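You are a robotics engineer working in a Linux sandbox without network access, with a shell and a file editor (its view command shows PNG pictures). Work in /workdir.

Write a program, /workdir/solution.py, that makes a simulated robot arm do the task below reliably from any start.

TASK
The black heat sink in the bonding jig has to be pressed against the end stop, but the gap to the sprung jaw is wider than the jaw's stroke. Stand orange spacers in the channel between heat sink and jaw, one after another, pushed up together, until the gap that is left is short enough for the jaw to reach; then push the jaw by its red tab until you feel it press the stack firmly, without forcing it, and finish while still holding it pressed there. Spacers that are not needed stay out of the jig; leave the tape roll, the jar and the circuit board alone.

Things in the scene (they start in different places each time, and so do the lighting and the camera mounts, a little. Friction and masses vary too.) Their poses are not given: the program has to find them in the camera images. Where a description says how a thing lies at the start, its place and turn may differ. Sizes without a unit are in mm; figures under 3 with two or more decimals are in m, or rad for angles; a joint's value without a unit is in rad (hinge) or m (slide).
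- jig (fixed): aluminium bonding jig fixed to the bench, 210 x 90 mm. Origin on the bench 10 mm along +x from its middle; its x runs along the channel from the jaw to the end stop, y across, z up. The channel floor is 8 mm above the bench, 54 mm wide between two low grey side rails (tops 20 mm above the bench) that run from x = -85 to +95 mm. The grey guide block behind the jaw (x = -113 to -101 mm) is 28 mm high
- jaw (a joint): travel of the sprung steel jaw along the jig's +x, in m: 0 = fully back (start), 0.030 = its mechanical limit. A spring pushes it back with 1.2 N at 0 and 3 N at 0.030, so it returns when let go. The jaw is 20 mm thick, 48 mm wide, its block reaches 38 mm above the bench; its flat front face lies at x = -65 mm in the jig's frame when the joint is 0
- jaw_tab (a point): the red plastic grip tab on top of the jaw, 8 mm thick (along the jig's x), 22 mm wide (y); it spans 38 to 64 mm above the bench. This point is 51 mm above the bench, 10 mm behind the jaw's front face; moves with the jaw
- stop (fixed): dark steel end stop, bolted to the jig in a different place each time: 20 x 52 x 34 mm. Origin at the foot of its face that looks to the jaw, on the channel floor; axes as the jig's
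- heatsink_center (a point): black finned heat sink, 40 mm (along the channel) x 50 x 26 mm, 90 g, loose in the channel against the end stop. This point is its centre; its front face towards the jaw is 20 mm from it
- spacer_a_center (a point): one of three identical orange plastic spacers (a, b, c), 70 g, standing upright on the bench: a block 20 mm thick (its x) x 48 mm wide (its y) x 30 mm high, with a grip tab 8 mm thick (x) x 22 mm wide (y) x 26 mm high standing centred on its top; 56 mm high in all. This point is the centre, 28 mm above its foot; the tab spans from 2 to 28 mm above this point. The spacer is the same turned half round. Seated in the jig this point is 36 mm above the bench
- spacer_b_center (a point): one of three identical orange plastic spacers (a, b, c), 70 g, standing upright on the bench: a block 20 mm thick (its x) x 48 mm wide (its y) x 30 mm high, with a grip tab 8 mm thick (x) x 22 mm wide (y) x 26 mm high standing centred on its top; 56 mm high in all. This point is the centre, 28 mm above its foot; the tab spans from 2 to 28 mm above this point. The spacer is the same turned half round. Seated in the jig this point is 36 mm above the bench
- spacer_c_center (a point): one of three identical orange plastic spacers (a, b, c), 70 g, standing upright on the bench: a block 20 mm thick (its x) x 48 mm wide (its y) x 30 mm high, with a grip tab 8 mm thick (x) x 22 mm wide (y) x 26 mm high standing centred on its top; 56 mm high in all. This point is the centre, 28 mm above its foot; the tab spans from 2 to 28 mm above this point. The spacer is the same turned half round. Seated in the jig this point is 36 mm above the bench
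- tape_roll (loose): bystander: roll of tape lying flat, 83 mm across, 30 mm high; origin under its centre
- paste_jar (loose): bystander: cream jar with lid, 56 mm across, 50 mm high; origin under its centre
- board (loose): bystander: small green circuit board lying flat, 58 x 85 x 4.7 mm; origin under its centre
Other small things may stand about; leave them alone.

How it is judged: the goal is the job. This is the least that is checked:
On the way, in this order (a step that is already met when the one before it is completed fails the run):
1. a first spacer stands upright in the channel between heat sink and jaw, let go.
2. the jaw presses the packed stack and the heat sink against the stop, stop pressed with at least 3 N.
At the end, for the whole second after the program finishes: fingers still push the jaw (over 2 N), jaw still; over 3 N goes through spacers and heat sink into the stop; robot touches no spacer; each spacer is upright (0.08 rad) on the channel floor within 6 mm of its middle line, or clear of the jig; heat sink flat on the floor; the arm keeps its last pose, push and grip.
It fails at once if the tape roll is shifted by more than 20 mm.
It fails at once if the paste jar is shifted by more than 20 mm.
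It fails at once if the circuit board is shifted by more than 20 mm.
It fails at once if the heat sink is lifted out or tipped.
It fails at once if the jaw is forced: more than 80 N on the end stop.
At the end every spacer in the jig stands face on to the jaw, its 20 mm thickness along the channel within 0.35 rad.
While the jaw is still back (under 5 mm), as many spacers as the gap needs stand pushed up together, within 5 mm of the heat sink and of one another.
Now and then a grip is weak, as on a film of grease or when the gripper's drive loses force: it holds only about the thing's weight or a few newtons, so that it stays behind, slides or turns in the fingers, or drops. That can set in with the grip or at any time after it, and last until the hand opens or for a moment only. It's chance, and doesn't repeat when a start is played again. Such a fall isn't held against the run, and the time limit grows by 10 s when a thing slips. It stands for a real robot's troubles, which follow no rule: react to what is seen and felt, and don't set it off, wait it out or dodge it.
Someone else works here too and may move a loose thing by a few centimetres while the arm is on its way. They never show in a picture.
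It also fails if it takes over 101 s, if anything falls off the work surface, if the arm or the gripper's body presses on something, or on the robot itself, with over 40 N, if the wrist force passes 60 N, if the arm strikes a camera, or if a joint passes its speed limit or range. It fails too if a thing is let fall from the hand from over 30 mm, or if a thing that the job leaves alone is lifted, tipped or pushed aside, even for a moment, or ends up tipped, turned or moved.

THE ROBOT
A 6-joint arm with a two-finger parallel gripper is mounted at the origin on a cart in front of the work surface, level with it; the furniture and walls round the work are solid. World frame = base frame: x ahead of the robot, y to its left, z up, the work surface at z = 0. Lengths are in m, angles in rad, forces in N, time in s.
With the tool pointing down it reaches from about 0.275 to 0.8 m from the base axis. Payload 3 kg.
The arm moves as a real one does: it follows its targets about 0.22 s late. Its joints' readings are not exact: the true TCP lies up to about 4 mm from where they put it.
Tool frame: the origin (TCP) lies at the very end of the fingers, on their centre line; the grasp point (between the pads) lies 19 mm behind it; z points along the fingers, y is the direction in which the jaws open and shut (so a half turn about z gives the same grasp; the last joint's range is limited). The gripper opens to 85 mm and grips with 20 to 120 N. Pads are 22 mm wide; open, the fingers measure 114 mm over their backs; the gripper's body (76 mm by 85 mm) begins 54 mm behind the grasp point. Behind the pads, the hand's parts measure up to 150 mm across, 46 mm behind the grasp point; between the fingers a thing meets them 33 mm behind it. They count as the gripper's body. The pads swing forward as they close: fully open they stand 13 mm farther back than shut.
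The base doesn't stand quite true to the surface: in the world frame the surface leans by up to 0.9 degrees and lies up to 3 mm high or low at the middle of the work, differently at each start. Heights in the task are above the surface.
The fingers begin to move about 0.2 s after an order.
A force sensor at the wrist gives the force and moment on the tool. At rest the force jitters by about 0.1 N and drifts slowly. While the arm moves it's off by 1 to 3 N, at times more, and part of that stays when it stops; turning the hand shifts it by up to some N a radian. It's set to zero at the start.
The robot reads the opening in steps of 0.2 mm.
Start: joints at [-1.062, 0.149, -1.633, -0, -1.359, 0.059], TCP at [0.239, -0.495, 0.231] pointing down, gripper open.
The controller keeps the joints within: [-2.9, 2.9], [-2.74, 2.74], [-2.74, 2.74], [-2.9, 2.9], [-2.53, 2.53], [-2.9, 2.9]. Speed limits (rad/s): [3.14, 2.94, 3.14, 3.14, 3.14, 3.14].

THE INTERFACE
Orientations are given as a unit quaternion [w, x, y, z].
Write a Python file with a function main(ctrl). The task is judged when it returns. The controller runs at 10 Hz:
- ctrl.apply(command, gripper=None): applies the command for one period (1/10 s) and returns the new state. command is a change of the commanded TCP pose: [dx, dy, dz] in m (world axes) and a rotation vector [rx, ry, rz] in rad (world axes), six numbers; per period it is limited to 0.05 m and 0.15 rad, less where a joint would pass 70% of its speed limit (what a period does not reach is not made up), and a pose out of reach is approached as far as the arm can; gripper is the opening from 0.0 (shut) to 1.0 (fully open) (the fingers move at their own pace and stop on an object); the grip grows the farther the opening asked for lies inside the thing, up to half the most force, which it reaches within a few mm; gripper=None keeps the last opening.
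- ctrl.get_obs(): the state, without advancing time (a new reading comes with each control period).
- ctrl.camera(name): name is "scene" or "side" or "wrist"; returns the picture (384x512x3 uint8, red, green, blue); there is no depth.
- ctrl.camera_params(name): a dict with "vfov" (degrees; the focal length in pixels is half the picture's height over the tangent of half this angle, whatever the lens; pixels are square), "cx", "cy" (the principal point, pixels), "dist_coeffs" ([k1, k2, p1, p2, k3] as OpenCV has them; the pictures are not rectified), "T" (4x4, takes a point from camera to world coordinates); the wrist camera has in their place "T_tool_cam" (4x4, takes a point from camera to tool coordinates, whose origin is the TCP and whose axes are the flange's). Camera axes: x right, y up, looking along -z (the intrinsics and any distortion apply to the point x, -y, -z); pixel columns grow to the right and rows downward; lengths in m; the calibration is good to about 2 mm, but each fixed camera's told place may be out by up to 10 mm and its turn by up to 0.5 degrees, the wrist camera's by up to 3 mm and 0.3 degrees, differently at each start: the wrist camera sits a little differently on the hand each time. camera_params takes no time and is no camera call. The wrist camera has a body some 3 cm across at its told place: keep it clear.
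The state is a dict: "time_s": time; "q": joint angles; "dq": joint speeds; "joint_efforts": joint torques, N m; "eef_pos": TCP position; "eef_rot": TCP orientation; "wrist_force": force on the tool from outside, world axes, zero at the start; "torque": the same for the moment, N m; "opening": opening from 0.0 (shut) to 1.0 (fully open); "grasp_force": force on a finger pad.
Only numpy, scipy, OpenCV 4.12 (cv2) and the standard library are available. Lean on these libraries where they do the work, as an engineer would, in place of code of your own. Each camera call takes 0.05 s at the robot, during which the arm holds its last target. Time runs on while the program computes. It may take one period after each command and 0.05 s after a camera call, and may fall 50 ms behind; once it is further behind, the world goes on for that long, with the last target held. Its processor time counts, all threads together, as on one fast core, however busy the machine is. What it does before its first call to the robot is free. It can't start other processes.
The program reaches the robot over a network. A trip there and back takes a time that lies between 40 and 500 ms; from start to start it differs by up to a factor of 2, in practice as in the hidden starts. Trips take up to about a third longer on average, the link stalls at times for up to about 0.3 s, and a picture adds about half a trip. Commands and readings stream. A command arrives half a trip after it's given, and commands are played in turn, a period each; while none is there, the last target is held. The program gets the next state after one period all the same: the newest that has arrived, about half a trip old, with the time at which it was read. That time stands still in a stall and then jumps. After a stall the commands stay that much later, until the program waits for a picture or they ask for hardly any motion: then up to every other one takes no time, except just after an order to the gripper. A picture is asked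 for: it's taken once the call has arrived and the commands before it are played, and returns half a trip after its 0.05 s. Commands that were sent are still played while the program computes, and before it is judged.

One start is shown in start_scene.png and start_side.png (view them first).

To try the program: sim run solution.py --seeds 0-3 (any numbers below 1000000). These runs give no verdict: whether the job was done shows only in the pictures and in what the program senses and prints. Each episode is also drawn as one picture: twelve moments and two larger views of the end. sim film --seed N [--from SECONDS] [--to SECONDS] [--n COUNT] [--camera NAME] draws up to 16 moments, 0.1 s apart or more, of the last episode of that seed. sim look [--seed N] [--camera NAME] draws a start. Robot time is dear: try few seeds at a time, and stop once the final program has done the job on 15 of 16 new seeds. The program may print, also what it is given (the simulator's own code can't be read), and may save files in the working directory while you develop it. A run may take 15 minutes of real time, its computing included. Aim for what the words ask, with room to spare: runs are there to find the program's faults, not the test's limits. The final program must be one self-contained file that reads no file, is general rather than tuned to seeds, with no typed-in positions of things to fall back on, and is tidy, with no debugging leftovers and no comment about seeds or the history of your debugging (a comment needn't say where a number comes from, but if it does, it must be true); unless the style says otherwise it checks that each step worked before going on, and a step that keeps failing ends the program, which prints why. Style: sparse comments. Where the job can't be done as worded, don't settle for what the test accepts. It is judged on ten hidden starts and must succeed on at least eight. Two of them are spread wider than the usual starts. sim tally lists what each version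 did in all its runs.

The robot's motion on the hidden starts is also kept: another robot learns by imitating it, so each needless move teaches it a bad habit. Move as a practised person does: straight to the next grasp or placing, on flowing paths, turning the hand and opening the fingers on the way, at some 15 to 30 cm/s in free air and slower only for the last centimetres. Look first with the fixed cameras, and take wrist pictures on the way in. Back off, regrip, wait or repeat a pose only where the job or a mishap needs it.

View /workdir/start_scene.png

View /workdir/start_side.png

```bash
cd /workdir; ls -la; sim --help; sim run --help; sim look --help; sim film --help; nproc; python -V; python -c "import matplotlib, PIL"
```

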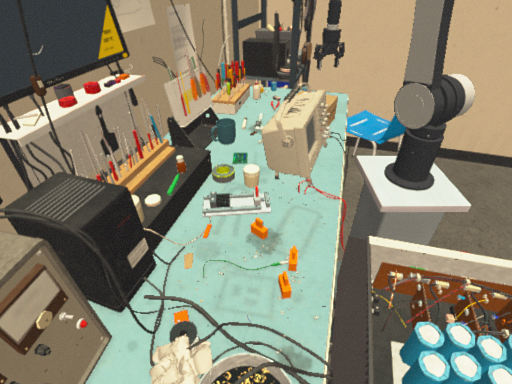

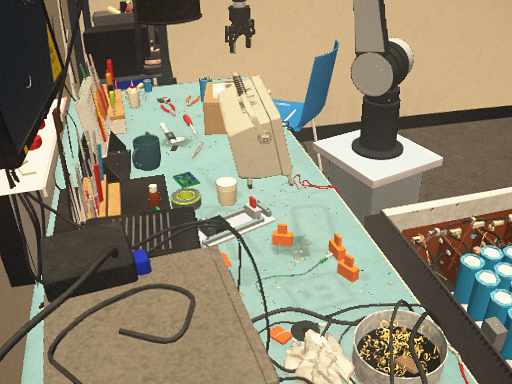

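```text
total 728
drwxr-xr-x  3 agent agent   4096 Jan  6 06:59 .
drwxr-xr-x 23 root  root    4096 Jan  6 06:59 ..
drwxr-xr-x  2 agent agent   4096 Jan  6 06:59 pics
-rw-r--r--  1 agent agent 359644 Jan  1  1970 start_scene.png
-rw-r--r--  1 agent agent 371343 Jan  1  1970 start_side.png
usage: sim [-h] {run,look,film,tally} ...

positional arguments:
  {run,look,film,tally}

options:
  -h, --help            show this help message and exit
usage: sim run [-h] [--seeds SEEDS] [--film] program

positional arguments:
  program

options:
  -h, --help     show this help message and exit
  --seeds SEEDS
  --film
usage: sim look [-h] [--seed SEED] [--camera CAMERA]

options:
  -h, --help       show this help message and exit
  --seed SEED
  --camera CAMERA
usage: sim film [-h] [--seed SEED] [--from START] [--to STOP] [--n N]
                [--camera CAMERA]

options:
  -h, --help       show this help message and exit
  --seed SEED
  --from START
  --to STOP
  --n N
  --camera CAMERA
4
Python 3.13.15
Traceback (most recent call last):
  File "<string>", line 1, in <module>
    import matplotlib, PIL
ModuleNotFoundError: No module named 'matplotlib'
```

```bash
cd /workdir; for s in 0 1 2 3; do sim look --seed $s; done; sim look --seed 0 --camera wrist; ls pics
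cat > probe.py <<'E'
import numpy as np, cv2, pickle, time
def main(ctrl):
    d={}
    for n in ['scene','side','wrist']:
        p=ctrl.camera_params(n); print(n,p)
        d[n]=(p,ctrl.camera(n))
    d['obs']=ctrl.get_obs(); print(d['obs'])
    pickle.dump(d,open('data/probe_%d.pkl'%(time.time()*1000),'wb'))
E
mkdir -p data; sim run probe.py --seeds 0; ls data pics
```

```text
picture: /workdir/pics/look_1.png
picture: /workdir/pics/look_2.png
picture: /workdir/pics/look_3.png
picture: /workdir/pics/look_4.png
picture: /workdir/pics/look_5.png
look_1.png
look_2.png
look_3.png
look_4.png
look_5.png
seed 0: ran (1.92 s)
  peaks (forces smoothed over 0.04 s; joint_speed as a share of its limit): {'wrist_N': 0.02, 'joint_speed': 0.0}
  printed:
    scene {'vfov': 67.6978981944348, 'cx': 253.3658919077761, 'cy': 195.90673413868743, 'dist_coeffs': array([-0.0580524,  0.       ,  0.       ,  0.       ,  0.       ]), 'T': array([[-0.99907673, -0.03644671,  0.02274467,  0.54321336],
           [ 0.04038843, -0.61634877,  0.78643688,  0.8277598 ],
           [-0.01464439,  0.78662941,  0.61725174,  0.58772932],
           [ 0.        ,  0.        ,  0.        ,  1.        ]])}
    side {'vfov': 40.29677486372816, 'cx': 256.8596620394774, 'cy': 191.41803536449234, 'dist_coeffs': array([-0.20182233,  0.        ,  0.        ,  0.        ,  0.        ]), 'T': array([[-0.88580773, -0.23464434,  0.40035821,  1.07007293],
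           [ 0.46404069, -0.44175145,  0.76780329,  1.17821577],
           [-0.00330188,  0.86590859,  0.50019137,  0.72762367],
           [ 0.        ,  0.        ,  0.        ,  1.        ]])}
    wrist {'vfov': 57.454555632498725, 'cx': 258.6221653231636, 'cy': 193.35994643943818, 'dist_coeffs': array([-0.05606441,  0.        ,  0.        ,  0.        ,  0.        ]), 'T_tool_cam': array([[-4.53984188e-05,  9.52742198e-01,  3.03780022e-01,
             7.73617286e-02],
           [ 9.99999778e-01,  2.45065210e-04, -6.19150519e-04,
            -1.57922691e-02],
           [-6.64336741e-04,  3.03779926e-01, -9.52741998e-01,
            -1.44251303e-01],
           [ 0.00000000e+00,  0.00000000e+00,  0.00000000e+00,
             1.00000000e+00]])}
    {'time_s': 0.575, 'q': array([-1.06209751e+00,  1.49600817e-01, -1.63355573e+00,  7.03885913e-05,
           -1.35951118e+00,  5.88525409e-02]), 'dq': array([-0.00015908, -0.0003157 ,  0.00276644,  0.00053401, -0.00322909,
           -0.00173614]), 'joint_efforts': array([-1.14065394e-01, -2.52432742e+01,  2.01731144e+01, -7.03466546e-01,
            1.26644678e-02,  1.42009023e-02]), 'eef_pos': array([ 0.23904108, -0.49505362,  0.23074762]), 'eef_rot': array([-2.88644530e-04,  8.46998633e-01, -5.31594794e-01, -4.54772648e-04]), 'wrist_force': array([ 0.00817946,  0.01357278, -0.14747713]), 'torque': array([0.00060516, 0.01338194, 0.00066501]), 'grasp_force': 0.0, 'opening': 0.9997189695550351}
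1 run
data:
probe_1799218828324.pkl

pics:
look_1.png
look_2.png
look_3.png
look_4.png
look_5.png
```

View /workdir/pics/look_1.png

View /workdir/pics/look_2.png

View /workdir/pics/look_5.png

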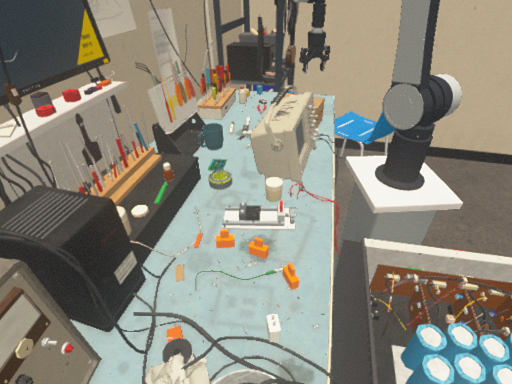

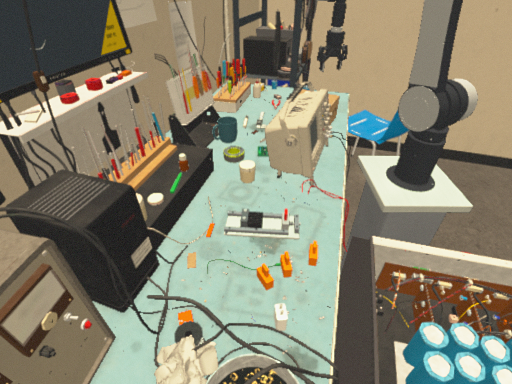

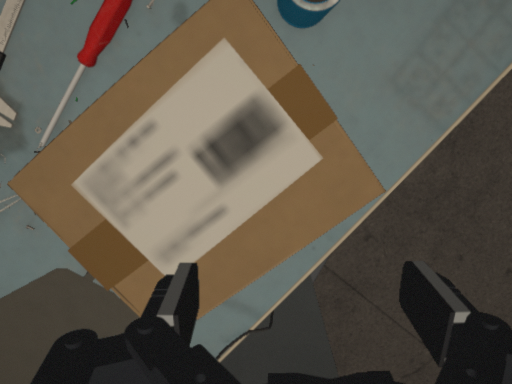

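```bash
cd /workdir; mkdir -p looks; for s in $(seq 0 23); do for c in scene side; do f=$(sim look --seed $s --camera $c | awk '{print $2}'); mv $f looks/${c}_$s.png; done; done
cat > m.py <<'E'
import cv2,numpy as np
for c,(x0,y0,x1,y1) in dict(scene=(160,140,360,330),side=(150,150,400,330)).items():
  for k in range(2):
    ims=[cv2.resize(cv2.imread(f'looks/{c}_{s}.png')[y0:y1,x0:x1],None,fx=2,fy=2,interpolation=cv2.INTER_CUBIC) for s in range(12*k,12*k+12)]
    cv2.imwrite(f'pics/m_{c}{k}.png',np.vstack([np.hstack(ims[i*4:i*4+4]) for i in range(3)]))
E
python m.py
```

View /workdir/pics/m_scene0.png

View /workdir/pics/m_scene1.png

View /workdir/pics/m_side0.png

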